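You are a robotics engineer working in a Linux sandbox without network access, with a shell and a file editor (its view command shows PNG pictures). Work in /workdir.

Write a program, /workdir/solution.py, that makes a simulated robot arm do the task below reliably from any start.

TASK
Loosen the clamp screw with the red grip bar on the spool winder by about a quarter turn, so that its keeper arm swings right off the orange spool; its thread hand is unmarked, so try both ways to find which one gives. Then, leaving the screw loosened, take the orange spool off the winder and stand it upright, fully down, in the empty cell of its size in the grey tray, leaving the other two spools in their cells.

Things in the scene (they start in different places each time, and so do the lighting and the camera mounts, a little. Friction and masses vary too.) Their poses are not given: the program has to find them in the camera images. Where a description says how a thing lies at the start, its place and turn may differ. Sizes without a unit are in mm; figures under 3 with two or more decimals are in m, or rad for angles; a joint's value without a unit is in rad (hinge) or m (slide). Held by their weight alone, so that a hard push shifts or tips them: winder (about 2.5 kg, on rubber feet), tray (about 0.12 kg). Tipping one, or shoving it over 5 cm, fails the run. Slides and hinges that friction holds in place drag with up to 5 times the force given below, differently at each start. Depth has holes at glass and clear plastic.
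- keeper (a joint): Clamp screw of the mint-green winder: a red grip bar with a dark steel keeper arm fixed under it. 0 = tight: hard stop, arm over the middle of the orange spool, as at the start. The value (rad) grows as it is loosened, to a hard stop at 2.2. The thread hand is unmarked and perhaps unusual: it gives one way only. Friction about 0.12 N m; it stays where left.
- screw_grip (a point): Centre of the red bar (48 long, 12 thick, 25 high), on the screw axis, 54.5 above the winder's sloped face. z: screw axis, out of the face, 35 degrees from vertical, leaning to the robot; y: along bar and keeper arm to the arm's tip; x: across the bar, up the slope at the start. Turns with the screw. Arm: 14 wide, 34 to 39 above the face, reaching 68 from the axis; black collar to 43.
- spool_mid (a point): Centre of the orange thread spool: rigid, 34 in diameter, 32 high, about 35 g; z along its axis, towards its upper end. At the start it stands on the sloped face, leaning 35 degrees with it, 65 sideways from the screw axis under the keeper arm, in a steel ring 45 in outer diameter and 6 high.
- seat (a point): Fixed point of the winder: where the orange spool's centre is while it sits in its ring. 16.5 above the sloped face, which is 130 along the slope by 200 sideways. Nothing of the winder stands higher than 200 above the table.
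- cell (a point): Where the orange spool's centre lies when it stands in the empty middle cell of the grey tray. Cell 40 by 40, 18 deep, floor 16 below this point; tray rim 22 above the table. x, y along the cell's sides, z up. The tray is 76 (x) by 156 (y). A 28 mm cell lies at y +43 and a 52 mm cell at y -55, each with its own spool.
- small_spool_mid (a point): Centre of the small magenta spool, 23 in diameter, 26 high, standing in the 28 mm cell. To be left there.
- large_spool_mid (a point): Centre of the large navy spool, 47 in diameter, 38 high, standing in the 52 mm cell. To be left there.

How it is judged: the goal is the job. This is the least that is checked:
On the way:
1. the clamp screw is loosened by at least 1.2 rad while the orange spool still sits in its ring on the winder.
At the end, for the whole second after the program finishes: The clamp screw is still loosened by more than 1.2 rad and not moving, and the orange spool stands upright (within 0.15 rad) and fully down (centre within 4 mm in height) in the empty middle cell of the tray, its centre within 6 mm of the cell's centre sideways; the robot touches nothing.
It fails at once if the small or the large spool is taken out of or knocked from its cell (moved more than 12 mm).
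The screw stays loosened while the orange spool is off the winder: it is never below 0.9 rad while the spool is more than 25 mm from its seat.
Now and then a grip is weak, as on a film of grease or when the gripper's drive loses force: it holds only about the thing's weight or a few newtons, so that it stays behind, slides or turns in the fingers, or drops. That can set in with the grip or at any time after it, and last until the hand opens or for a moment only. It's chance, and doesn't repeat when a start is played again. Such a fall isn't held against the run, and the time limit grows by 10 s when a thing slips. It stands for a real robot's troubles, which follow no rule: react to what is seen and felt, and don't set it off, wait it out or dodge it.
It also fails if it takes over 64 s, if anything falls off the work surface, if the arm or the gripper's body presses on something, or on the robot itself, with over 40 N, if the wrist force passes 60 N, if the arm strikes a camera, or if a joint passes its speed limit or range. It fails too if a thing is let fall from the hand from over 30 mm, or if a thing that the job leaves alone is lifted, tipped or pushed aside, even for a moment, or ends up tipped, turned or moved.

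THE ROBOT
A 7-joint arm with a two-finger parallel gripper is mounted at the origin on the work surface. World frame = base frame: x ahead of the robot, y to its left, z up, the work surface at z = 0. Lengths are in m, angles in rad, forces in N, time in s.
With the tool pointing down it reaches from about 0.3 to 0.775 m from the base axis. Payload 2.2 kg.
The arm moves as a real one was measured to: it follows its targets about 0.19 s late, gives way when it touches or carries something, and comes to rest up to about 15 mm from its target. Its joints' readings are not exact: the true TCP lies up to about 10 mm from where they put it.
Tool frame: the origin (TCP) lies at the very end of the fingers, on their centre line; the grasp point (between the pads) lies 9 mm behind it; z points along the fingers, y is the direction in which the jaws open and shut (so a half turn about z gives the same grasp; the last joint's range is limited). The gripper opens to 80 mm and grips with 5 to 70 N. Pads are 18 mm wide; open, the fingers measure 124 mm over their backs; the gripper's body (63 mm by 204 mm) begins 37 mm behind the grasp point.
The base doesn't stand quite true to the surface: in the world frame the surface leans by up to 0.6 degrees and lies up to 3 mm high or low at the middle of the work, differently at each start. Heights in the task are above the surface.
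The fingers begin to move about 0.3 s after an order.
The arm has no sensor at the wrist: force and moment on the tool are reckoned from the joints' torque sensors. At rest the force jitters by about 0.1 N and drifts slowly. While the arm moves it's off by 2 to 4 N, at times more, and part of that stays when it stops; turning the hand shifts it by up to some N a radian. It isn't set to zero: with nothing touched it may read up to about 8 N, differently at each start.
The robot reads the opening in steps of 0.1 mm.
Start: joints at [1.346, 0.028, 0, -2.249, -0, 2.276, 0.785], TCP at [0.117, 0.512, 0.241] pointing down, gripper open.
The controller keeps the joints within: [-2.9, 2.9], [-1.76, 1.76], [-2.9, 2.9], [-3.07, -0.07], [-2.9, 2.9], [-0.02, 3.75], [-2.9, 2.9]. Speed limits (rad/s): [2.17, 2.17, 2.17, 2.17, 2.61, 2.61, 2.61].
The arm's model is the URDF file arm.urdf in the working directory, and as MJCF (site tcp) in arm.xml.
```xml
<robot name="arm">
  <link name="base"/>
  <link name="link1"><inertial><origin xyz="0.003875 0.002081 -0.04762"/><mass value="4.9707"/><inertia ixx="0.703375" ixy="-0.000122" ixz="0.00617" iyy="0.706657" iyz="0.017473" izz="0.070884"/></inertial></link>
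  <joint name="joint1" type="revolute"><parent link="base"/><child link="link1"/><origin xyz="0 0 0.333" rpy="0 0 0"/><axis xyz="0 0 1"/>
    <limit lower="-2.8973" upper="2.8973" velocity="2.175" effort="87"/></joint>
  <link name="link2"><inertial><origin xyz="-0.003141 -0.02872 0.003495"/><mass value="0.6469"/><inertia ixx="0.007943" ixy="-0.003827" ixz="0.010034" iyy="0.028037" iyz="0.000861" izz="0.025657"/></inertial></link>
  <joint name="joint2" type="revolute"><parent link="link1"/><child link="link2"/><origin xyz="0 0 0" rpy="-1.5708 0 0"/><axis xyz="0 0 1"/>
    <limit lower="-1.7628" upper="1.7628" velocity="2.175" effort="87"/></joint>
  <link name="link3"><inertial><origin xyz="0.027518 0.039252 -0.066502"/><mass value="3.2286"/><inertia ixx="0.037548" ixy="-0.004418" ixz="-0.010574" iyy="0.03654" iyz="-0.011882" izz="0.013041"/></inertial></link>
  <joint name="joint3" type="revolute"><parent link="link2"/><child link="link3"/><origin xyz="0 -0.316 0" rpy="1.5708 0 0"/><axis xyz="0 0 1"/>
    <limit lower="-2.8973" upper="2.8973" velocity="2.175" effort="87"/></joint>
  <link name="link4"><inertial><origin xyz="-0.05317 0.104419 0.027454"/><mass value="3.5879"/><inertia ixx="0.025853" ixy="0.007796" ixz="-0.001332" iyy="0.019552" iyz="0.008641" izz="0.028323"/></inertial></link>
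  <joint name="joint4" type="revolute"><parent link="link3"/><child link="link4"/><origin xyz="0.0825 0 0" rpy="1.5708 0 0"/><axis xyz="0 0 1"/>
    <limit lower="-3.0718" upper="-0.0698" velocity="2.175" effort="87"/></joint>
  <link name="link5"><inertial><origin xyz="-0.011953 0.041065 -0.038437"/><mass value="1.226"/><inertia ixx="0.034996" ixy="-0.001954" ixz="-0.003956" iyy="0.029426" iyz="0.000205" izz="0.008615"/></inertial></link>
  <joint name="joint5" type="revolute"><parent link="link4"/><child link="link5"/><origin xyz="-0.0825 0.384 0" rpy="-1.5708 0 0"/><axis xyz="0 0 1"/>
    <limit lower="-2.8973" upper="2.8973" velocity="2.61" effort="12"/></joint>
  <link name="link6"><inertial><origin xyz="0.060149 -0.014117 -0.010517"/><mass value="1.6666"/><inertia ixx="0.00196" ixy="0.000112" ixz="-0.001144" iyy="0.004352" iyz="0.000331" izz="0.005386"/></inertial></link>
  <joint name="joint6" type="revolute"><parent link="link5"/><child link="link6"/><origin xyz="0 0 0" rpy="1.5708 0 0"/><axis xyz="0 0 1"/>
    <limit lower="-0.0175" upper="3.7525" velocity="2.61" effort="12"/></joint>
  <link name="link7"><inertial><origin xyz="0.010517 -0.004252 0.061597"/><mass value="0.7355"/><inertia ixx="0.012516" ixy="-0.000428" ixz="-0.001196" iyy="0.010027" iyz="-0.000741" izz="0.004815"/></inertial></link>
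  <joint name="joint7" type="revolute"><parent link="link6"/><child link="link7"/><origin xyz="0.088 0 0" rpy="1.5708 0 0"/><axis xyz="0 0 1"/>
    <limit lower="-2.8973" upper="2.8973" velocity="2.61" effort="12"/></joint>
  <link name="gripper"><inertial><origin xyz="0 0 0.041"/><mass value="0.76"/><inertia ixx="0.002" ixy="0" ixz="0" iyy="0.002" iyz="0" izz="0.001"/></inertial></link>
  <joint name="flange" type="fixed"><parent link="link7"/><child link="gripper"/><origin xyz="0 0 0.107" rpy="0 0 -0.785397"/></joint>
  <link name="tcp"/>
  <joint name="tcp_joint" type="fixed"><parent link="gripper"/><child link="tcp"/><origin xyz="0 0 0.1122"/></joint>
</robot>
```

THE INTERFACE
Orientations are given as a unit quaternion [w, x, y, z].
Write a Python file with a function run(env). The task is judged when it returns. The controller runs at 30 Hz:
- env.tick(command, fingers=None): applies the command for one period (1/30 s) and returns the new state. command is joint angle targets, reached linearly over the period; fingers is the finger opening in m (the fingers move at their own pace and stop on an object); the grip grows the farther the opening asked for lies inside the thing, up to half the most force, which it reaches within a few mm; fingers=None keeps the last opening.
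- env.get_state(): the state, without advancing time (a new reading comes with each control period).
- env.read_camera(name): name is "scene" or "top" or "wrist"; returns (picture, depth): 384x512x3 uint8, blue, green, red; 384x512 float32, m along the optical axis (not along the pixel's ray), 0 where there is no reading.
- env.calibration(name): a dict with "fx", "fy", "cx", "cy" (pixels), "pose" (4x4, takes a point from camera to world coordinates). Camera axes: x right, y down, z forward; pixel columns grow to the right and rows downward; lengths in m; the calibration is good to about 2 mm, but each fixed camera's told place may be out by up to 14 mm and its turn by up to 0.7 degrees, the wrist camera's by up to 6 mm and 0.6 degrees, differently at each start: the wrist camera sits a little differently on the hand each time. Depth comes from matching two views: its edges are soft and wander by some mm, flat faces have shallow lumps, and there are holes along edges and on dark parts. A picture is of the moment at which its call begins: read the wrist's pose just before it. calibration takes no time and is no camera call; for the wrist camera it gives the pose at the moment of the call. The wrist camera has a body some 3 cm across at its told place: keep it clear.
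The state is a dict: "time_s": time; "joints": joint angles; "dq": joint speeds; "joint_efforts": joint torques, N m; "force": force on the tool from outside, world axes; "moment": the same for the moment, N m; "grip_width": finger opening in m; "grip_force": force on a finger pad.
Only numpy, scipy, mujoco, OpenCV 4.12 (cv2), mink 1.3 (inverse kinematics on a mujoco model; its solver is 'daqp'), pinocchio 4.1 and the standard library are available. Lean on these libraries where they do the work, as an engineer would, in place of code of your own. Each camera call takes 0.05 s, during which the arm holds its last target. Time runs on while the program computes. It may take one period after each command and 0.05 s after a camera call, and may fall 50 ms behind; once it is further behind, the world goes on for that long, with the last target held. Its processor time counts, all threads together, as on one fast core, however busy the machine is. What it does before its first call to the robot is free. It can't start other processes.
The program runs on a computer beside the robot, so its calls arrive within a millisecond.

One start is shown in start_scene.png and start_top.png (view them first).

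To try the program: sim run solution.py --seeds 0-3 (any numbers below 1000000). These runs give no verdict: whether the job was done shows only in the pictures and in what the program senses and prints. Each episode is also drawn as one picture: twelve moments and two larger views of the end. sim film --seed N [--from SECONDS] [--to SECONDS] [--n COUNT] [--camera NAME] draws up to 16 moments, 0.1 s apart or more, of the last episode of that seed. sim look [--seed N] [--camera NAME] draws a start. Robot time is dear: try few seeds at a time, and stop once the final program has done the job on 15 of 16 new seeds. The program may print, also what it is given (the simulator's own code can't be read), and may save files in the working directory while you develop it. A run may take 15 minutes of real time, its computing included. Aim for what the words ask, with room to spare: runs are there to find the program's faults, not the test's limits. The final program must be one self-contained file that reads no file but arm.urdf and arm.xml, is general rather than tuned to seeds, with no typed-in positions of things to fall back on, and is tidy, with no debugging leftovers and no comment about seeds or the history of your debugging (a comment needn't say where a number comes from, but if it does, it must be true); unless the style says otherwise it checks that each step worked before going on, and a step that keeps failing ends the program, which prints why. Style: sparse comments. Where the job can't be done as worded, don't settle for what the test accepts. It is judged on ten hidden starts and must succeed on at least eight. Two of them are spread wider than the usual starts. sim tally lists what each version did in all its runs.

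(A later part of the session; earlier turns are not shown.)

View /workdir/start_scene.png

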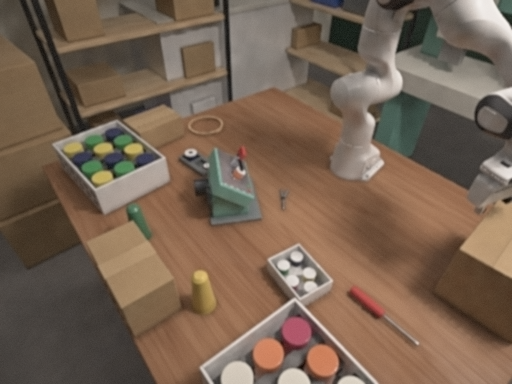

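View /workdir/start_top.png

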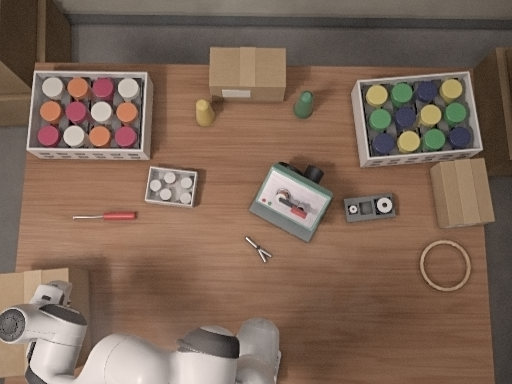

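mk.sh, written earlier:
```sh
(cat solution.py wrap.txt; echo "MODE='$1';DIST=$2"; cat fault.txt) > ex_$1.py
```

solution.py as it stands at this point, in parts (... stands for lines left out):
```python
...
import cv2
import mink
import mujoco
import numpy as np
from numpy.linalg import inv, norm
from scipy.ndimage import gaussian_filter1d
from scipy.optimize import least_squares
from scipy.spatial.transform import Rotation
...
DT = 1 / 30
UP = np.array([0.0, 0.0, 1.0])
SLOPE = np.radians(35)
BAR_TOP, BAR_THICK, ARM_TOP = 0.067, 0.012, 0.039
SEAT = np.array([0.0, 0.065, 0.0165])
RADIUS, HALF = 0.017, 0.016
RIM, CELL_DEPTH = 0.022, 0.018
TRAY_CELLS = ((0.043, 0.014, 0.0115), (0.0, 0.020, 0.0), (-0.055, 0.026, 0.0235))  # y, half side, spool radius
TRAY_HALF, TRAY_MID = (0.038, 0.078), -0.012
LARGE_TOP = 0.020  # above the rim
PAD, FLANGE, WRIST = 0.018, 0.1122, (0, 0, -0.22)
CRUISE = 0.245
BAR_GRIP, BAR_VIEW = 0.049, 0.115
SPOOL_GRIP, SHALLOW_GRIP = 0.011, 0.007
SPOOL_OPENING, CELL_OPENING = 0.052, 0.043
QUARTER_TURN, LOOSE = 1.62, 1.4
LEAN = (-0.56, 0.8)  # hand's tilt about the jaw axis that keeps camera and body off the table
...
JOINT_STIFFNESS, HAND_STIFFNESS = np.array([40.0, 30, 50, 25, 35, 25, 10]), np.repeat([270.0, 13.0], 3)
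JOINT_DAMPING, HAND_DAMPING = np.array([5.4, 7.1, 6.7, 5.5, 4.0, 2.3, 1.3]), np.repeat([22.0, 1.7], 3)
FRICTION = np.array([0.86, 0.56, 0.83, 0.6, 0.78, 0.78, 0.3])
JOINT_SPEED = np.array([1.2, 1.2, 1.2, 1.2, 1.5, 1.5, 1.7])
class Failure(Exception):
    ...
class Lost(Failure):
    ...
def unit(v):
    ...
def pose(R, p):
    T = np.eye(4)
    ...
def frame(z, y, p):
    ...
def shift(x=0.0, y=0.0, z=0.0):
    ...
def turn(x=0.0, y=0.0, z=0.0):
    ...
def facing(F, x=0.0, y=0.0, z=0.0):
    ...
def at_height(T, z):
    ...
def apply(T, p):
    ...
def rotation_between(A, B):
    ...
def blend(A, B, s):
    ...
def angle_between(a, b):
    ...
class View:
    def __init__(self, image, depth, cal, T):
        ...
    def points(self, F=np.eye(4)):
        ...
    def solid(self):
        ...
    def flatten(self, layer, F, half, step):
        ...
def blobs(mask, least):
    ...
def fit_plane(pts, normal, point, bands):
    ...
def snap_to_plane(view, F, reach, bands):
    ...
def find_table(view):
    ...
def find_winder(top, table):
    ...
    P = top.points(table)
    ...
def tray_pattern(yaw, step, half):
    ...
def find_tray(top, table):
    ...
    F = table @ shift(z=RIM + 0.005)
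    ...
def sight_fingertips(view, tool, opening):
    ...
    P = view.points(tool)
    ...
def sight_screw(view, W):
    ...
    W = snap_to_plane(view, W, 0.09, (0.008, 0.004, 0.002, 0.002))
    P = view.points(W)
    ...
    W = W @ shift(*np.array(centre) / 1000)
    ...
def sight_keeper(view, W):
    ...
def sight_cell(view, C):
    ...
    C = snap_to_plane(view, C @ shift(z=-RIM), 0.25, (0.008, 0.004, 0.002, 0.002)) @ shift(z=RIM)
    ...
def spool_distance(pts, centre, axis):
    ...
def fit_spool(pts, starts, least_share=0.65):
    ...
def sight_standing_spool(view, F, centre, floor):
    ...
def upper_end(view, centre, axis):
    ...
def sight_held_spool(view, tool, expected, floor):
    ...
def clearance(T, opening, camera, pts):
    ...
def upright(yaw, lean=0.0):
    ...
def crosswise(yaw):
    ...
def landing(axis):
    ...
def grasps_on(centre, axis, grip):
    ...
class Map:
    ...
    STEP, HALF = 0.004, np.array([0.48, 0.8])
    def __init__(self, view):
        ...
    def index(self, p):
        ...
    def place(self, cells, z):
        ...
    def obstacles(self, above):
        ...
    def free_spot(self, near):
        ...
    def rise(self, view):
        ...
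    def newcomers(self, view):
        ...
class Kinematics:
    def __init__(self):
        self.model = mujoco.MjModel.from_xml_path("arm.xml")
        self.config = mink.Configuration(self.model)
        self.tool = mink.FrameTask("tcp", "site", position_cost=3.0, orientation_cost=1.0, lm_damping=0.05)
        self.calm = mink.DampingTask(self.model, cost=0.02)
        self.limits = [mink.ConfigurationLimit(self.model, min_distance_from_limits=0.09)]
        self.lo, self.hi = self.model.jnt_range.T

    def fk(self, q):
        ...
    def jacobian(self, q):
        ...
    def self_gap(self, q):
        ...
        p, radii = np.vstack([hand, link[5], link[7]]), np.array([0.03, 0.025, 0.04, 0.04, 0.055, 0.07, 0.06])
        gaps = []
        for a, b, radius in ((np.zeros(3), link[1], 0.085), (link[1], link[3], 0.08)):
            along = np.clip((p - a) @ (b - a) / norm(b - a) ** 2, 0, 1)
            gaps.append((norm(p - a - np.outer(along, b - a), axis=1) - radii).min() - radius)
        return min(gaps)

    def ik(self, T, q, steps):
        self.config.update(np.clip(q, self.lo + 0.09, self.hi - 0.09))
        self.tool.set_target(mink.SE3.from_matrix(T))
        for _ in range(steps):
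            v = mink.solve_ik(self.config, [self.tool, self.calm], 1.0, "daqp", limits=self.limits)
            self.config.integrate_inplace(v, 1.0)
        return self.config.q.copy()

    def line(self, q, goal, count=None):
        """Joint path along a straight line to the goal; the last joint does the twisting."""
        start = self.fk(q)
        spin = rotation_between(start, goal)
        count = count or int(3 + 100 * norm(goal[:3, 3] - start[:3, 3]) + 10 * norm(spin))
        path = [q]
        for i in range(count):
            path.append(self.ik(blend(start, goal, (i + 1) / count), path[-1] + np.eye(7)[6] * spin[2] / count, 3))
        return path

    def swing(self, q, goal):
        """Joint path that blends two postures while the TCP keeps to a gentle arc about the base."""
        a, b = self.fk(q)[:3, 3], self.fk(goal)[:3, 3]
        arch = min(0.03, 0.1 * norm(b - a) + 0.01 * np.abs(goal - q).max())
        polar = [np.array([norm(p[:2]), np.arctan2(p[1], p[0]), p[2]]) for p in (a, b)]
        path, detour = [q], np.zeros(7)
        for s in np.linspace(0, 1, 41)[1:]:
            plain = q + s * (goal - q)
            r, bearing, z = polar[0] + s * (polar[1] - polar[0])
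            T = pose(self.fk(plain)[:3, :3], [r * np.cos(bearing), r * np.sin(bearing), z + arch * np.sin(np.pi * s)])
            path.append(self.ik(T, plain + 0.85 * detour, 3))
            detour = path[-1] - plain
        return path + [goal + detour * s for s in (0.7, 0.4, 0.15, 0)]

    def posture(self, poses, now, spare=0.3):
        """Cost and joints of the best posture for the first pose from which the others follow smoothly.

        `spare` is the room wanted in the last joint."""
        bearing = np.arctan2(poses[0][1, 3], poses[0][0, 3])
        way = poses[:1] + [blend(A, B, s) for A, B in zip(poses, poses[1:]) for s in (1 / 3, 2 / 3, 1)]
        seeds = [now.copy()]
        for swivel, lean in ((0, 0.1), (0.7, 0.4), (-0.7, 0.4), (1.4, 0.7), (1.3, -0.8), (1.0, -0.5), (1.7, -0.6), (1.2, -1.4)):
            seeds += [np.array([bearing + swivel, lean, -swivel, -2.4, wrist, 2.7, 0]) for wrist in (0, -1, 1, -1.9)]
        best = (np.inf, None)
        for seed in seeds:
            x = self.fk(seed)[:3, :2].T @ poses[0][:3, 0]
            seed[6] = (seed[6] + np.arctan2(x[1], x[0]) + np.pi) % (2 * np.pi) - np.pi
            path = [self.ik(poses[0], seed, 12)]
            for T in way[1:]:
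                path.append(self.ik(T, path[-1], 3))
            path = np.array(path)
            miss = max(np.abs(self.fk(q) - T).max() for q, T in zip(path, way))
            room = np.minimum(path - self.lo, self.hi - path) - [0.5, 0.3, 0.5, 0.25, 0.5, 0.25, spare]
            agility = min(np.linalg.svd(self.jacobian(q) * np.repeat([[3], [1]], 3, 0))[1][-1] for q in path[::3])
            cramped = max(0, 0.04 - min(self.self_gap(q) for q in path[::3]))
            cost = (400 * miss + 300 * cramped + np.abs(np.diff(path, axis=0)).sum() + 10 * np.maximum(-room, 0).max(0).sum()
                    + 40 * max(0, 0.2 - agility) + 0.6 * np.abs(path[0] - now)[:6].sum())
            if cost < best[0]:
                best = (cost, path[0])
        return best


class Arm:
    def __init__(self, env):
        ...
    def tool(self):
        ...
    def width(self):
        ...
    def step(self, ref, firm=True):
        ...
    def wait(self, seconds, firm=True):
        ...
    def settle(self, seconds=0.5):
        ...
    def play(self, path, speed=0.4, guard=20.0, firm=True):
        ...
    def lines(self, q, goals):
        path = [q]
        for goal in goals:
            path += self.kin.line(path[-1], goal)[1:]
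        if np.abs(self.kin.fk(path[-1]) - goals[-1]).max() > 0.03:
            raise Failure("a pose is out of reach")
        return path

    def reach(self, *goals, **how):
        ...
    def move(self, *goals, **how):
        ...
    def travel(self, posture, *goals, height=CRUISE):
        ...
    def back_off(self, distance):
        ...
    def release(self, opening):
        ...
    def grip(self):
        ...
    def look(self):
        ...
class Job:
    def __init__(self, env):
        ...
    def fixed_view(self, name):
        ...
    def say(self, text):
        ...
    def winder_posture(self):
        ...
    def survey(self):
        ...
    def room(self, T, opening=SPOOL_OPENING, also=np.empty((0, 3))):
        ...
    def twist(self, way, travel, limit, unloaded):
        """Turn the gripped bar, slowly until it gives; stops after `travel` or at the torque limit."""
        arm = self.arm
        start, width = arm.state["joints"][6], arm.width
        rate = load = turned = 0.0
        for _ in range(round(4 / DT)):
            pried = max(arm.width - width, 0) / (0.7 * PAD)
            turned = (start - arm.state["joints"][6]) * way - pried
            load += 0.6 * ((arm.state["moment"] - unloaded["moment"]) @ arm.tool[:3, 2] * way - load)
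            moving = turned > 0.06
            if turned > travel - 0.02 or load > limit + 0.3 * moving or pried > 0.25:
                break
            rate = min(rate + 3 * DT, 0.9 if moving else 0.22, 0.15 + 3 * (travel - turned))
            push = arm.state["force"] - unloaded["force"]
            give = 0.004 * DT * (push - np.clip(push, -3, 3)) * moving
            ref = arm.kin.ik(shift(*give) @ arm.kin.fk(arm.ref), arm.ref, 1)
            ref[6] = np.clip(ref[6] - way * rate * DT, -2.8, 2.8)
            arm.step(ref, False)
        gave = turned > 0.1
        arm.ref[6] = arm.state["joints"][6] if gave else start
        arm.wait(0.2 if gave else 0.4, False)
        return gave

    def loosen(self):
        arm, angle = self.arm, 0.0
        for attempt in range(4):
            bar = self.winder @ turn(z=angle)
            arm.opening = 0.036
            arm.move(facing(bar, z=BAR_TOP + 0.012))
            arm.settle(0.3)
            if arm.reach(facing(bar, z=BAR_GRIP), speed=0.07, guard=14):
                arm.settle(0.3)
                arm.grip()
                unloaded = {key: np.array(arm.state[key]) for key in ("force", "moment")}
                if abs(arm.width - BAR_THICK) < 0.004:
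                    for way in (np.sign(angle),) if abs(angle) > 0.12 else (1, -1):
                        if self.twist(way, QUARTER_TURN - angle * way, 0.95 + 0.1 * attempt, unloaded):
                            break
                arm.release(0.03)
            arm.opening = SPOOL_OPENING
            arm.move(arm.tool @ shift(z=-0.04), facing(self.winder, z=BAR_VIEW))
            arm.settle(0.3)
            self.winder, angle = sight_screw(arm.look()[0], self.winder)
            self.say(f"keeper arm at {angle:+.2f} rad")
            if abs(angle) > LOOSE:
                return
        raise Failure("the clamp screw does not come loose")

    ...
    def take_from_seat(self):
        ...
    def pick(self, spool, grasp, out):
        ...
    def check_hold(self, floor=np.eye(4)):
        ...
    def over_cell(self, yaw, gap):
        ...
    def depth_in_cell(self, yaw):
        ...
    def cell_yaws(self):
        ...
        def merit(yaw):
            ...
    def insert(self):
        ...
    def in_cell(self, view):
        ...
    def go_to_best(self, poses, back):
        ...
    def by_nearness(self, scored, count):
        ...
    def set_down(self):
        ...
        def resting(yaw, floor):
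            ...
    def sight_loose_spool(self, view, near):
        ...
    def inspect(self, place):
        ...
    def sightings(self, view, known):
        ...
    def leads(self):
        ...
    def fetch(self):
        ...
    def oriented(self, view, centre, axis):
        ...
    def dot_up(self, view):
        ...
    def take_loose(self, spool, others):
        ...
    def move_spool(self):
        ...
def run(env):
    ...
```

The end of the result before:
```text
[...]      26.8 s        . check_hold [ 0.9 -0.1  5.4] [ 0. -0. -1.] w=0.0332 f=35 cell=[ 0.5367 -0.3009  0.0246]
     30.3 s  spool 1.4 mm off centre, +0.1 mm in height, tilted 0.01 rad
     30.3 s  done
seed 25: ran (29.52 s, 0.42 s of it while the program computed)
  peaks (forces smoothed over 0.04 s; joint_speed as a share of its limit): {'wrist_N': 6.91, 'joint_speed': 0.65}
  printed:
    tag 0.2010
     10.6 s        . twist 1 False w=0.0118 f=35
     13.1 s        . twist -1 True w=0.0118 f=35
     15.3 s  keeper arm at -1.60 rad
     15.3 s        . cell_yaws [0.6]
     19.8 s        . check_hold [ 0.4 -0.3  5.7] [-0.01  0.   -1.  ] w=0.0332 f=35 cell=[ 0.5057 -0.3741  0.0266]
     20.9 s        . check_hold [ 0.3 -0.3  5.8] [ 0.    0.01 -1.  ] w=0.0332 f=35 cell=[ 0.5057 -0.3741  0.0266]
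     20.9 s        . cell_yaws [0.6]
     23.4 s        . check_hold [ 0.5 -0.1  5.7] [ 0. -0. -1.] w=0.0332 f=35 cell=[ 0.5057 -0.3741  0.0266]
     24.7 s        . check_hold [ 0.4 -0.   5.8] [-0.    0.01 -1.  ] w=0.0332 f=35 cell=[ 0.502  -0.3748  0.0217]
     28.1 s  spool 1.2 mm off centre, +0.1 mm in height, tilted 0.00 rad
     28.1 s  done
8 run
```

```bash
cd /workdir; cat > t21.py <<'E'
from solution import *
import pickle,sys
np.set_printoptions(precision=2,suppress=True,linewidth=190)
k=Kinematics()
def show(t,a,b,st):
    print(t)
    log,shots=pickle.load(open(f'd/run_{t}.pkl','rb'));m0=None
    for c,f,s in log:
        if s['grip_force']>30 and m0 is None: n=0;m0=1
        if m0==1:
            n+=1
            if n==3:m0=2;M=s['moment'];F=s['force']
    for c,f,s in log[::st]:
        if a<=s['time_s']<=b:
            T=k.fk(s['joints']);print(f"{s['time_s']:.2f} q7={s['joints'][6]:.3f} c={c[6]-s['joints'][6]:.3f} m={(s['moment']-M)@T[:3,2]:.2f} eff={s['joint_efforts'][6]:.2f} w={s['grip_width']*1e3:.1f} gf={s['grip_force']:.0f}",(s['force']-F)@T[:3,:3],s['joints'][:6] if st>3 else '')
show('0.1871',9.0,9.6,1);show('0.2295',6.3,7.7,1);show('0.1984',8.4,9,1);show('0.2010',0,10.6,12)
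E
python t21.py
```

```text
0.1871
9.03 q7=1.785 c=0.202 m=-0.93 eff=0.49 w=11.8 gf=35 [ 0.3  -2.09 -1.52] 
9.06 q7=1.815 c=0.201 m=-1.18 eff=0.75 w=11.8 gf=35 [-0.46 -2.72 -2.27] 
9.09 q7=1.845 c=0.201 m=-0.74 eff=0.30 w=11.8 gf=35 [ 0.65  0.72 -2.36] 
9.12 q7=1.875 c=0.201 m=-1.11 eff=0.67 w=11.8 gf=35 [-1.   -0.03 -1.97] 
9.16 q7=1.905 c=0.201 m=-0.78 eff=0.33 w=11.8 gf=35 [ 0.13  1.81 -2.93] 
9.19 q7=1.935 c=0.201 m=-1.18 eff=0.73 w=11.8 gf=35 [-1.28  0.49 -3.31] 
9.22 q7=1.964 c=0.201 m=-1.08 eff=0.63 w=11.8 gf=35 [-1.34  2.14 -2.8 ] 
9.26 q7=1.994 c=0.202 m=-1.13 eff=0.68 w=11.8 gf=35 [-1.25  1.4  -3.84] 
9.29 q7=2.024 c=0.202 m=-1.25 eff=0.79 w=11.8 gf=35 [-0.65 -0.89 -2.71] 
9.32 q7=2.054 c=0.202 m=-1.33 eff=0.88 w=11.8 gf=35 [-1.89  0.78 -4.81] 
9.36 q7=2.084 c=0.204 m=-1.37 eff=0.91 w=11.8 gf=35 [-1.8   1.01 -3.16] 
9.39 q7=2.114 c=-0.041 m=-1.26 eff=0.81 w=11.8 gf=35 [-1.24  1.34 -3.23] 
9.43 q7=2.144 c=-0.065 m=-1.56 eff=1.14 w=11.8 gf=35 [-4.    0.63  0.27] 
9.46 q7=2.159 c=-0.079 m=-0.77 eff=-1.93 w=11.8 gf=35 [-0.44  1.24 -0.41] 
9.49 q7=2.146 c=-0.066 m=-0.57 eff=-0.38 w=11.8 gf=35 [-0.58  0.06 -0.75] 
9.53 q7=2.134 c=-0.055 m=-0.62 eff=-0.39 w=11.8 gf=35 [-0.43 -1.13  0.88] 
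9.56 q7=2.126 c=-0.046 m=-0.73 eff=-0.32 w=11.8 gf=35 [-0.76 -2.02 -0.48] 
9.59 q7=2.120 c=-0.040 m=-0.77 eff=-0.27 w=11.8 gf=35 [-1.28 -2.1  -0.16] 
0.2295
6.33 q7=0.908 c=-0.060 m=0.20 eff=-0.63 w=11.8 gf=35 [-0.58 -1.24 -0.25] 
6.36 q7=0.904 c=-0.063 m=0.21 eff=-0.51 w=11.8 gf=35 [ 0.58 -0.    1.19] 
6.39 q7=0.900 c=-0.067 m=0.25 eff=-0.54 w=11.8 gf=35 [0.34 0.08 1.76] 
6.42 q7=0.896 c=-0.070 m=0.55 eff=-0.84 w=11.8 gf=35 [ 0.46 -1.42  1.4 ] 
6.46 q7=0.893 c=-0.074 m=0.50 eff=-0.80 w=11.9 gf=35 [-0.03 -0.94  0.55] 
6.49 q7=0.888 c=-0.077 m=0.55 eff=-0.87 w=11.9 gf=36 [-0.04 -0.97  1.72] 
6.53 q7=0.884 c=-0.080 m=0.61 eff=-0.93 w=11.9 gf=36 [ 1.43 -0.05  1.83] 
6.56 q7=0.879 c=-0.082 m=0.85 eff=-1.16 w=12.1 gf=36 [ 1.6  -1.01  2.62] 
6.59 q7=0.875 c=-0.085 m=1.06 eff=-1.37 w=12.1 gf=36 [ 2.55 -1.61  2.37] 
6.62 q7=0.870 c=-0.088 m=0.96 eff=-1.27 w=12.1 gf=37 [ 0.89 -1.98  1.09] 
6.66 q7=0.865 c=-0.090 m=0.85 eff=-1.15 w=12.2 gf=37 [ 1.16 -0.52  0.38] 
6.69 q7=0.860 c=-0.092 m=0.89 eff=-1.18 w=12.2 gf=37 [ 1.21 -0.41 -0.97] 
6.72 q7=0.855 c=-0.094 m=0.99 eff=-1.28 w=12.3 gf=38 [ 1.63 -0.48 -1.04] 
6.76 q7=0.849 c=-0.096 m=0.88 eff=-1.19 w=12.3 gf=37 [ 2.89 -0.16  2.21] 
6.79 q7=0.841 c=-0.096 m=1.04 eff=-1.32 w=12.4 gf=37 [ 2.45 -0.48  2.16] 
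6.83 q7=0.834 c=0.081 m=1.02 eff=-1.30 w=12.5 gf=38 [3.05 0.59 3.26] 
6.86 q7=0.828 c=0.081 m=1.09 eff=-1.38 w=12.6 gf=38 [3.49 0.58 3.97] 
6.89 q7=0.831 c=0.078 m=0.69 eff=0.95 w=12.5 gf=38 [2.87 1.39 3.71] 
6.92 q7=0.852 c=0.056 m=0.71 eff=-0.54 w=12.3 gf=36 [4.25 1.81 3.49] 
6.96 q7=0.871 c=0.037 m=0.57 eff=-0.46 w=12.1 gf=35 [3.27 0.83 3.38] 
6.99 q7=0.883 c=0.025 m=0.50 eff=-0.32 w=11.9 gf=35 [4.19 1.05 3.37] 
7.03 q7=0.891 c=0.017 m=0.04 eff=0.19 w=11.9 gf=35 [1.87 1.68 2.55] 
7.06 q7=0.895 c=0.013 m=-0.20 eff=0.48 w=11.9 gf=35 [1.15 2.18 3.64] 
7.09 q7=0.897 c=0.011 m=-0.39 eff=0.68 w=11.8 gf=34 [2.01 3.64 3.83] 
7.12 q7=0.899 c=0.010 m=-0.45 eff=0.77 w=11.8 gf=34 [2.43 4.22 3.36] 
7.16 q7=0.899 c=0.009 m=-0.36 eff=0.69 w=11.8 gf=34 [3.1  4.05 3.38] 
7.19 q7=0.899 c=0.009 m=-0.40 eff=0.75 w=11.8 gf=34 [2.94 4.35 3.62] 
7.22 q7=0.900 c=0.039 m=-0.37 eff=0.72 w=11.8 gf=34 [3.02 4.02 3.58] 
7.26 q7=0.900 c=0.056 m=-0.36 eff=0.70 w=11.8 gf=34 [3.04 3.88 3.75] 
7.29 q7=0.901 c=0.061 m=-0.45 eff=1.00 w=11.8 gf=34 [2.77 3.88 4.75] 
7.33 q7=0.907 c=0.061 m=-0.33 eff=0.81 w=11.8 gf=35 [1.71 3.08 3.32] 
7.36 q7=0.915 c=0.060 m=-0.42 eff=0.81 w=11.8 gf=35 [0.68 2.97 2.08] 
7.39 q7=0.921 c=0.061 m=-0.85 eff=1.09 w=11.8 gf=35 [0.08 3.42 2.97] 
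7.42 q7=0.926 c=0.063 m=-0.82 eff=1.15 w=11.8 gf=35 [1.48 3.78 2.61] 
7.46 q7=0.931 c=0.066 m=-0.81 eff=1.16 w=11.8 gf=35 [0.44 2.27 3.35] 
7.49 q7=0.936 c=0.068 m=-1.03 eff=1.40 w=11.8 gf=35 [0.05 3.71 1.81] 
7.53 q7=0.941 c=-0.051 m=-1.00 eff=1.37 w=11.8 gf=35 [0.08 3.51 2.03] 
7.56 q7=0.947 c=-0.051 m=-0.75 eff=1.13 w=11.8 gf=35 [1.28 3.06 2.08] 
7.59 q7=0.948 c=-0.050 m=-0.55 eff=-0.52 w=11.8 gf=35 [0.88 2.52 1.42] 
7.62 q7=0.938 c=-0.040 m=-0.33 eff=0.24 w=11.8 gf=35 [1.18 2.73 1.94] 
7.66 q7=0.931 c=-0.034 m=0.08 eff=-0.22 w=11.8 gf=35 [1.51 1.96 3.08] 
7.69 q7=0.929 c=-0.031 m=0.27 eff=-0.51 w=11.8 gf=35 [2.54 2.03 2.64] 
0.1984
8.42 q7=0.470 c=0.198 m=-0.85 eff=0.37 w=11.8 gf=35 [-1.85  0.26 -1.1 ] 
8.45 q7=0.499 c=0.206 m=-0.78 eff=0.29 w=11.8 gf=35 [-1.48  1.79 -0.73] 
8.48 q7=0.529 c=0.205 m=-0.77 eff=0.27 w=11.8 gf=35 [-1.31  1.32 -1.51] 
8.52 q7=0.559 c=0.206 m=-1.13 eff=0.63 w=11.8 gf=35 [-3.36  2.69 -0.72] 
8.55 q7=0.589 c=0.194 m=-1.14 eff=0.62 w=11.8 gf=35 [-3.21  1.97 -2.41] 
8.58 q7=0.618 c=0.196 m=-0.95 eff=0.45 w=11.8 gf=35 [-1.92 -0.03 -1.17] 
8.62 q7=0.648 c=0.207 m=-1.10 eff=0.59 w=11.8 gf=35 [-2.92  1.73 -0.73] 
8.65 q7=0.678 c=0.199 m=-1.02 eff=0.54 w=11.8 gf=35 [-1.97  1.01 -3.45] 
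8.68 q7=0.708 c=0.207 m=-1.10 eff=0.60 w=11.8 gf=35 [-2.47  1.99 -0.37] 
8.72 q7=0.738 c=0.204 m=-1.19 eff=0.68 w=11.8 gf=35 [-2.85  1.29  0.09] 
8.75 q7=0.767 c=0.203 m=-1.23 eff=0.73 w=11.8 gf=35 [-2.99  1.63 -0.36] 
8.78 q7=0.797 c=0.199 m=-1.40 eff=0.90 w=11.8 gf=35 [-3.98  1.27 -1.35] 
8.82 q7=0.827 c=-0.039 m=-1.13 eff=0.62 w=11.8 gf=35 [-2.33  1.42 -0.41] 
8.85 q7=0.857 c=-0.064 m=-1.57 eff=1.08 w=11.8 gf=35 [-4.61 -0.15 -0.39] 
8.88 q7=0.872 c=-0.078 m=-1.09 eff=-1.68 w=11.8 gf=35 [-3.25  2.8  -2.22] 
8.92 q7=0.858 c=-0.064 m=-0.77 eff=-0.18 w=11.8 gf=35 [-3.41  3.84 -1.42] 
8.95 q7=0.848 c=-0.054 m=-0.56 eff=-0.44 w=11.8 gf=35 [-3.72  3.1  -0.13] 
8.98 q7=0.842 c=-0.048 m=-0.61 eff=-0.51 w=11.8 gf=35 [-3.81  2.03 -0.97] 
0.2010
0.33 q7=0.785 c=0.000 m=0.11 eff=-0.10 w=80.5 gf=0 [0.51 4.72 3.53] [ 1.35  0.03  0.   -2.25  0.    2.28]
0.73 q7=0.785 c=0.000 m=0.10 eff=-0.10 w=80.0 gf=0 [ 0.9   2.38 -1.77] [ 1.35 -0.02  0.   -2.21  0.    2.19]
1.13 q7=0.784 c=-0.028 m=0.18 eff=-0.55 w=80.0 gf=0 [-0.19  0.18  1.06] [ 1.35 -0.03 -0.02 -2.21 -0.02  2.19]
1.53 q7=0.765 c=0.027 m=-0.22 eff=0.40 w=80.0 gf=0 [3.06 0.72 3.11] [ 1.36 -0.08 -0.22 -2.31 -0.28  2.39]
1.93 q7=0.793 c=0.035 m=-0.22 eff=0.24 w=80.0 gf=0 [1.25 2.22 2.1 ] [ 1.35 -0.11 -0.52 -2.4  -0.64  2.62]
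2.33 q7=0.802 c=-0.039 m=-0.24 eff=-0.38 w=80.0 gf=0 [1.99 0.81 2.76] [ 1.36 -0.1  -0.86 -2.43 -0.96  2.8 ]
2.73 q7=0.600 c=-0.267 m=-0.03 eff=-0.61 w=80.0 gf=0 [-0.53  0.96  3.85] [ 1.45  0.   -1.28 -2.44 -0.98  3.02]
3.13 q7=0.058 c=-0.237 m=-0.07 eff=-0.35 w=80.0 gf=0 [ 1.67 -0.82  3.13] [ 1.18  0.1  -1.16 -2.48 -0.53  3.18]
3.53 q7=-0.333 c=-0.167 m=-0.10 eff=-0.28 w=80.0 gf=0 [ 2.58 -0.31  2.01] [ 0.7   0.1  -0.74 -2.49 -0.23  3.22]
3.93 q7=-0.609 c=-0.153 m=-0.04 eff=-0.36 w=80.0 gf=0 [1.9  0.08 1.53] [ 0.22  0.1  -0.3  -2.49 -0.03  3.23]
4.33 q7=-0.923 c=-0.269 m=0.11 eff=-0.60 w=80.0 gf=0 [0.41 1.28 1.57] [-0.26  0.12  0.13 -2.47  0.18  3.22]
4.73 q7=-1.449 c=-0.035 m=-0.10 eff=-0.02 w=80.0 gf=0 [ 1.5  -1.89  3.95] [-0.47  0.14  0.27 -2.4   0.57  3.15]
5.13 q7=-1.283 c=0.182 m=0.15 eff=0.12 w=80.0 gf=0 [-1.05  0.3   3.67] [-0.12 -0.09 -0.1  -2.36  0.24  2.99]
5.53 q7=-0.904 c=0.196 m=0.01 eff=0.27 w=80.0 gf=0 [1.3  3.34 4.31] [ 0.31 -0.4  -0.54 -2.34 -0.33  2.8 ]
5.93 q7=-0.508 c=0.200 m=0.03 eff=0.26 w=80.0 gf=0 [0.32 2.18 0.21] [ 0.75 -0.72 -1.01 -2.31 -0.93  2.61]
6.33 q7=-0.156 c=0.125 m=0.03 eff=0.19 w=80.0 gf=0 [0.33 2.79 1.5 ] [ 1.16 -1.   -1.43 -2.29 -1.46  2.45]
6.73 q7=0.014 c=0.026 m=0.02 eff=0.20 w=80.0 gf=0 [1.48 2.06 3.19] [ 1.35 -1.13 -1.63 -2.28 -1.71  2.36]
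7.18 q7=0.022 c=-0.044 m=-0.04 eff=-0.37 w=80.0 gf=0 [ 1.95  1.34 -0.42] [ 1.36 -1.14 -1.64 -2.28 -1.72  2.36]
7.58 q7=-0.036 c=-0.020 m=0.05 eff=-0.42 w=57.7 gf=0 [0.48 0.84 2.71] [ 1.48 -1.19 -1.71 -2.16 -1.75  2.38]
7.98 q7=-0.041 c=0.005 m=0.05 eff=-0.26 w=36.0 gf=0 [0.22 0.92 1.92] [ 1.48 -1.19 -1.71 -2.15 -1.75  2.39]
8.38 q7=-0.036 c=0.013 m=-0.02 eff=0.22 w=36.0 gf=0 [1.02 1.3  3.76] [ 1.52 -1.21 -1.75 -2.11 -1.78  2.39]
8.78 q7=-0.032 c=0.009 m=0.08 eff=0.06 w=36.0 gf=0 [-0.33  1.67  1.49] [ 1.55 -1.23 -1.77 -2.08 -1.8   2.4 ]
9.18 q7=-0.032 c=-0.004 m=0.08 eff=-0.11 w=32.6 gf=0 [-0.21  2.82  2.6 ] [ 1.55 -1.23 -1.77 -2.08 -1.8   2.4 ]
9.58 q7=-0.032 c=-0.052 m=0.00 eff=-0.09 w=11.8 gf=35 [-0.19 -0.38 -0.2 ] [ 1.55 -1.23 -1.77 -2.08 -1.8   2.4 ]
9.98 q7=-0.081 c=-0.089 m=0.71 eff=-1.11 w=12.1 gf=36 [ 1.97  0.48 -1.06] [ 1.55 -1.23 -1.77 -2.08 -1.8   2.4 ]
10.38 q7=-0.057 c=0.020 m=0.22 eff=-0.12 w=11.8 gf=35 [-0.47 -0.51  0.84] [ 1.55 -1.23 -1.77 -2.08 -1.8   2.4 ]
```

```bash
cd /workdir; python - <<'E'
exec(open('ed.py').read())
rep('''            if turned > travel - 0.02 or load > limit + 0.3 * moving or pried > 0.25:''','''            lag = (arm.state["joints"][6] - arm.ref[6]) * way
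            stalled = load > limit and lag > 0.03 + 0.1 * rate  # the moment reading alone is too noisy
            if turned > travel - 0.02 or stalled or pried > 0.25:''')
rep("0.95 + 0.1 * attempt","0.85 + 0.15 * attempt")
rep('''        self.calm = mink''','''        self.point = mink.FrameTask("tcp", "site", position_cost=3.0, orientation_cost=0.0, lm_damping=0.05)
        self.calm = mink''')
rep("def ik(self, T, q, steps):\n","def ik(self, T, q, steps, task=None):\n        task = task or self.tool\n")
rep("self.tool.set_target(mink.SE3.from_matrix(T))","task.set_target(mink.SE3.from_matrix(T))")
rep("[self.tool, self.calm]","[task, self.calm]")
rep("        path, detour = [q], np.zeros(7)\n","        path = [q]\n")
between("            path.append(self.ik(T, plain + 0.85","    def posture",'''            path.append(self.ik(T, plain, 4, self.point))
        return path

''')
save()
E
cat > t22.py <<'E'
from solution import *
from multiprocessing import Pool
np.set_printoptions(precision=2,suppress=True,linewidth=170)
class Env:
    def __init__(s,q): s.q=q;s.n=0;s.v=0;s.log=[]
    def get_state(s): return dict(joints=s.q,dq=s.q*0,force=np.zeros(3),grip_width=.08,time_s=s.n/30)
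    def calibration(s,n): return dict(pose=np.eye(4))
def step(self,ref,firm=True):
    e=self.env;e.v=max(e.v,(np.abs(ref-e.q)*30/np.array([2.17]*4+[2.61]*3)).max());e.q=self.ref=ref;e.n+=1;self.state=e.get_state();e.log.append(ref)
Arm.step=step
H=np.array([(0,0,.021),(0,.06,0),(0,-.06,0),(.032,.102,-.046),(-.032,.102,-.046),(.032,-.102,-.046),(-.032,-.102,-.046),(.09,-.01,-.075)])
def one(i):
    rng=np.random.default_rng(i)
    e=Env(np.array([1.346, 0.028, 0, -2.249, -0, 2.276, 0.785]));j=Job(e);a=j.arm;k=a.kin
    x,y,yaw=rng.uniform(.43,.68),rng.uniform(-.2,.14),rng.uniform(-.7,.7);W=j.winder=shift(x,y,.132)@turn(z=yaw)@turn(y=-SLOPE)
    def low(n0,skip=0):
        o=1
        for q in e.log[n0:]:
            p=apply(k.fk(q),H[skip:]);w=apply(inv(W),p);m=(abs(w[:,0])<.075)&(w[:,1]>-.06)&(w[:,1]<.16)
            bar=np.hypot(w[:,0],w[:,1])<.035
            if m.any():o=min(o,(w[m,2]-np.where(bar[m],.067,.04)).min())
            m=(p[:,1]>.38)&(p[:,0]<.24)
            if m.any():o=min(o,(p[m,2]-.2).min())
        return o
    try:
        p=j.winder_posture();a.move(shift(z=.04)@a.tool);a.travel(p);t1=e.n/30;l1=low(0,1)
        a.move(facing(W@shift(*rng.uniform(-.02,.02,2))@turn(*rng.uniform(-.04,.04,3)),z=BAR_GRIP));q7=e.q[6]
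        a.move(facing(W,z=BAR_VIEW));a.move(facing(W,y=.055,z=.085));T=facing(W,y=.065,z=.021);a.move(T);err=norm(rotation_between(T,a.tool));a.move(T@shift(z=-.06))
        j.cell=shift(rng.uniform(.4,.6),rng.choice([-1,1])*rng.uniform(.22,.42),.022)@turn(z=rng.uniform(-.45,.45));best=[]
        sk=rng.choice([0,0,.6,-.6,.9,-.9,1.57])
        for yw in ([sk,sk+np.pi] if rng.random()<.5 else [sk+np.pi*rng.integers(2)]):
            lo=j.over_cell(yw,-.017);best.append((*k.posture([at_height(lo,CRUISE),lo],a.ref),yw))
        c,p,yw=min(best,key=lambda b:b[0]);n=e.n;a.travel(p,j.over_cell(yw,.06));l2=low(n);t2=(e.n-n)/30;T=j.over_cell(yw,-.017);a.move(T)
        return [x,y,yaw,t1,l1,abs(q7),err,t2,l2,norm(rotation_between(T,a.tool)),e.v,min(map(k.self_gap,e.log))]
    except Failure as f: print(x,y,yaw,f,e.n/30)
with Pool(4) as P:R=np.array([r for r in P.map(one,range(240)) if r])
print(len(R),'x y yaw t1 low1 q7 err t2 low2 err2 v self');print(R.min(0).round(3).tolist());print(R.max(0).round(3).tolist());print(R[R[:,5]>1.15]);print(R[np.argsort(R[:,8])[:4]]);print(R[np.argsort(R[:,4])[:4]])
E
OMP_NUM_THREADS=1 python t22.py
```

```text
240 x y yaw t1 low1 q7 err t2 low2 err2 v self
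[0.431, -0.2, -0.697, 2.4, 0.024, 0.006, 0.0, 1.4, -0.14, 0.0, 0.366, 0.075]
[0.679, 0.139, 0.698, 4.2, 0.041, 1.352, 0.0, 4.5, 0.02, 0.0, 0.651, 0.283]
[[ 0.49  0.12 -0.43  2.4   0.04  1.21  0.    2.3   0.02  0.    0.55  0.18]
 [ 0.61 -0.19  0.67  3.93  0.02  1.31  0.    3.33  0.02  0.    0.65  0.27]
 [ 0.66 -0.18  0.59  4.13  0.04  1.24  0.    3.13  0.02  0.    0.55  0.26]
 [ 0.56 -0.17  0.69  3.6   0.03  1.29  0.    2.1  -0.05  0.    0.65  0.24]
 [ 0.6   0.01 -0.59  2.83  0.04  1.18  0.    2.37  0.02  0.    0.37  0.25]
 [ 0.66 -0.18  0.69  4.2   0.02  1.35  0.    1.4  -0.04  0.    0.55  0.27]]
[[ 0.47  0.1   0.64  2.63  0.04  0.3   0.    2.47 -0.14  0.    0.65  0.13]
 [ 0.46  0.06  0.06  2.6   0.04  0.55  0.    2.57 -0.13  0.    0.65  0.09]
 [ 0.46  0.09  0.42  2.6   0.04  0.01  0.    2.4  -0.12  0.    0.65  0.11]
 [ 0.64 -0.18 -0.35  3.7   0.04  0.35  0.    2.13 -0.09  0.    0.65  0.27]]
[[ 0.66 -0.18  0.69  4.2   0.02  1.35  0.    1.4  -0.04  0.    0.55  0.27]
 [ 0.61 -0.19  0.67  3.93  0.02  1.31  0.    3.33  0.02  0.    0.65  0.27]
 [ 0.56 -0.17  0.69  3.6   0.03  1.29  0.    2.1  -0.05  0.    0.65  0.24]
 [ 0.66 -0.18  0.59  4.13  0.04  1.24  0.    3.13  0.02  0.    0.55  0.26]]
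```

```bash
cd /workdir; python - <<'E'
s=open('t22.py').read()
s=s.replace("        sk=rng","        if norm((j.cell[:3,3]-apply(W,[0,.04,0]))[:2])<.24:return\n        sk=rng")
open('t22.py','w').write(s)
E
OMP_NUM_THREADS=1 python t22.py | head -12; sh mk.sh lift 0;  sh mk.sh tray 0.2; sh mk.sh mid 0.2; sim run ex_lift.py --seeds 6,21 | grep -v -e cell_yaws -e drawn; sim run ex_tray.py --seeds 20 | grep -v -e cell_yaws -e drawn
```

```text
190 x y yaw t1 low1 q7 err t2 low2 err2 v self
[0.431, -0.198, -0.695, 2.4, 0.024, 0.006, 0.0, 1.567, 0.019, 0.0, 0.366, 0.075]
[0.678, 0.137, 0.698, 4.133, 0.041, 1.312, 0.0, 4.5, 0.02, 0.0, 0.651, 0.283]
[[ 0.49  0.12 -0.43  2.4   0.04  1.21  0.    2.3   0.02  0.    0.55  0.18]
 [ 0.61 -0.19  0.67  3.93  0.02  1.31  0.    3.33  0.02  0.    0.65  0.27]
 [ 0.66 -0.18  0.59  4.13  0.04  1.24  0.    3.13  0.02  0.    0.55  0.26]
 [ 0.6   0.01 -0.59  2.83  0.04  1.18  0.    2.37  0.02  0.    0.37  0.25]]
[[ 0.43 -0.02  0.58  2.87  0.04  0.8   0.    2.7   0.02  0.    0.55  0.08]
 [ 0.43 -0.    0.53  2.8   0.04  0.4   0.    2.43  0.02  0.    0.65  0.08]
 [ 0.43 -0.12  0.3   3.1   0.04  0.43  0.    2.43  0.02  0.    0.65  0.09]
 [ 0.45 -0.12  0.42  3.17  0.04  0.79  0.    2.93  0.02  0.    0.65  0.11]]
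[[ 0.61 -0.19  0.67  3.93  0.02  1.31  0.    3.33  0.02  0.    0.65  0.27]
seed 6: ran (39.38 s, 1.49 s of it while the program computed)
  peaks (forces smoothed over 0.04 s; joint_speed as a share of its limit): {'wrist_N': 6.53, 'joint_speed': 0.65}
  printed:
    tag 0.2284
      7.2 s        . twist 1 False w=0.0118 f=35
      9.7 s        . twist -1 True w=0.0118 f=35
     12.0 s  keeper arm at -1.62 rad
    INJECT 15.9 [0.653 0.119 0.152]
     16.3 s        . check_hold [-0.7 -3.7  9. ] [-0.04  0.32 -0.95] w=0.0392 f=0 cell=[0.5029 0.3572 0.0219]
     17.9 s  the spool slid in the fingers; trying again
     22.2 s        . inspect [0.523 0.163 0.022]
     22.2 s  spool found at [0.522 0.156 0.016], tilted 0.01 rad
     28.2 s        . check_hold [ 1.2 -0.   5.4] [-0. -0. -1.] w=0.0332 f=35 cell=[0.5029 0.3572 0.0219]
     29.2 s        . check_hold [1.2 0.  5.5] [ 0.01 -0.   -1.  ] w=0.0332 f=35 cell=[0.5029 0.3572 0.0219]
     33.1 s        . check_hold [ 1.2 -0.1  5.5] [ 0.01 -0.   -1.  ] w=0.0332 f=35 cell=[0.5029 0.3572 0.0219]
     34.4 s        . check_hold [1.1 0.1 5.4] [ 0.01 -0.   -1.  ] w=0.0332 f=35 cell=[0.5062 0.3616 0.0266]
     37.9 s  spool 0.7 mm off centre, -0.0 mm in height, tilted 0.01 rad
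     37.9 s  done
seed 21: ran (29.3 s, 0.68 s of it while the program computed)
  peaks (forces smoothed over 0.04 s; joint_speed as a share of its limit): {'wrist_N': 7.52, 'joint_speed': 0.65}
  printed:
    tag 0.2295
      7.0 s        . twist 1 False w=0.0118 f=35
      9.6 s        . twist -1 True w=0.0118 f=35
     11.8 s  keeper arm at -1.61 rad
    INJECT 15.9 [ 0.638 -0.003  0.153]
     16.3 s        . check_hold [-1.5 -2.4  9.1] [ 0.    0.26 -0.97] w=0.0392 f=0 cell=[0.4754 0.4092 0.0327]
     18.0 s  the spool slid in the fingers; trying again
     21.8 s        . inspect [ 0.514 -0.275  0.025]
     27.9 s        . inspect [0.475 0.409 0.033]
     27.9 s  stopped: the spool is nowhere to be seen within reach
2 run
seed 20: stopped at 74.00 s: out of time (74.0 s, 3.48 s of it while the program computed)
  peaks (forces smoothed over 0.04 s; joint_speed as a share of its limit): {'wrist_N': 6.73, 'joint_speed': 0.66}
  printed:
    tag 0.2053
      7.3 s        . twist 1 False w=0.0118 f=35
      9.9 s        . twist -1 True w=0.0118 f=35
     12.1 s  keeper arm at -1.61 rad
     16.5 s        . check_hold [ 0.7 -0.2  5.4] [ 0.  0. -1.] w=0.0332 f=35 cell=[0.4442 0.3312 0.0187]
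     17.6 s        . check_hold [ 0.8 -0.3  5.5] [ 0. -0. -1.] w=0.0332 f=35 cell=[0.4442 0.3312 0.0187]
    INJECT 20.3 [0.45  0.327 0.195]
     21.0 s        . check_hold [ 0.5 -3.1  2.4] [ 0.1  -0.01 -0.99] w=0.0243 f=0 cell=[0.4442 0.3312 0.0187]
     22.6 s  the spool slipped out of the fingers; trying again
     25.7 s        . inspect [0.45  0.335 0.027]
     25.7 s  spool 3.9 mm off centre, +5.9 mm in height, tilted 0.58 rad
     25.7 s  spool found at [0.448 0.338 0.025], tilted 2.57 rad
     30.9 s        . check_hold [ 1.  -0.3  1.2] [ 0.54 -0.    0.84] w=0.0336 f=22 cell=[0.4495 0.3414 0.0215]
     32.0 s        . check_hold [ 0.8 -0.3  1. ] [0.53 0.01 0.85] w=0.0336 f=22 cell=[0.4495 0.3414 0.0215]
     35.0 s        . check_hold [ 0.8 -0.2  1. ] [ 0.54 -0.01  0.84] w=0.0336 f=22 cell=[0.4495 0.3414 0.0215]
     38.1 s        . set_down [0.308 0.268 0.017]
     39.9 s        . inspect [0.308 0.268 0.017]
     39.9 s  spool found at [0.311 0.272 0.014], tilted 1.60 rad
     45.9 s        . check_hold [-0.1 -0.2  2.7] [ 0.85  0.01 -0.52] w=0.0332 f=35 cell=[0.4495 0.3414 0.0215]
     47.1 s        . check_hold [-0.  -0.1  2.7] [ 0.85  0.01 -0.52] w=0.0332 f=35 cell=[0.4495 0.3414 0.0215]
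     50.1 s        . check_hold [-0.1 -0.4  2.8] [ 0.86  0.   -0.52] w=0.0332 f=35 cell=[0.4495 0.3414 0.0215]
     53.4 s        . set_down [0.303 0.274 0.019]
     55.2 s        . inspect [0.303 0.274 0.019]
     55.2 s  spool found at [0.307 0.279 0.014], tilted 0.02 rad
     60.6 s        . check_hold [ 0.7 -0.2 10.4] [ 0.01  0.01 -1.  ] w=0.0330 f=35 cell=[0.4495 0.3414 0.0215]
     62.3 s  the spool slid in the fingers; trying again
     63.8 s        . inspect [0.305 0.28  0.026]
     63.8 s  spool found at [0.308 0.278 0.014], tilted 0.03 rad
     69.2 s        . check_hold [ 1.1 -0.3  5.5] [ 0.    0.01 -1.  ] w=0.0332 f=35 cell=[0.4495 0.3414 0.0215]
     70.4 s        . check_hold [ 1.  -0.2  5.5] [ 0.01  0.01 -1.  ] w=0.0332 f=35 cell=[0.4495 0.3414 0.0215]
     72.6 s        . check_hold [ 1.  -0.3  5.6] [ 0.    0.01 -1.  ] w=0.0332 f=35 cell=[0.4495 0.3414 0.0215]
     73.9 s        . check_hold [ 1.2 -0.5  5.6] [ 0.    0.01 -1.  ] w=0.0332 f=35 cell=[0.4493 0.3418 0.0217]
1 run
```

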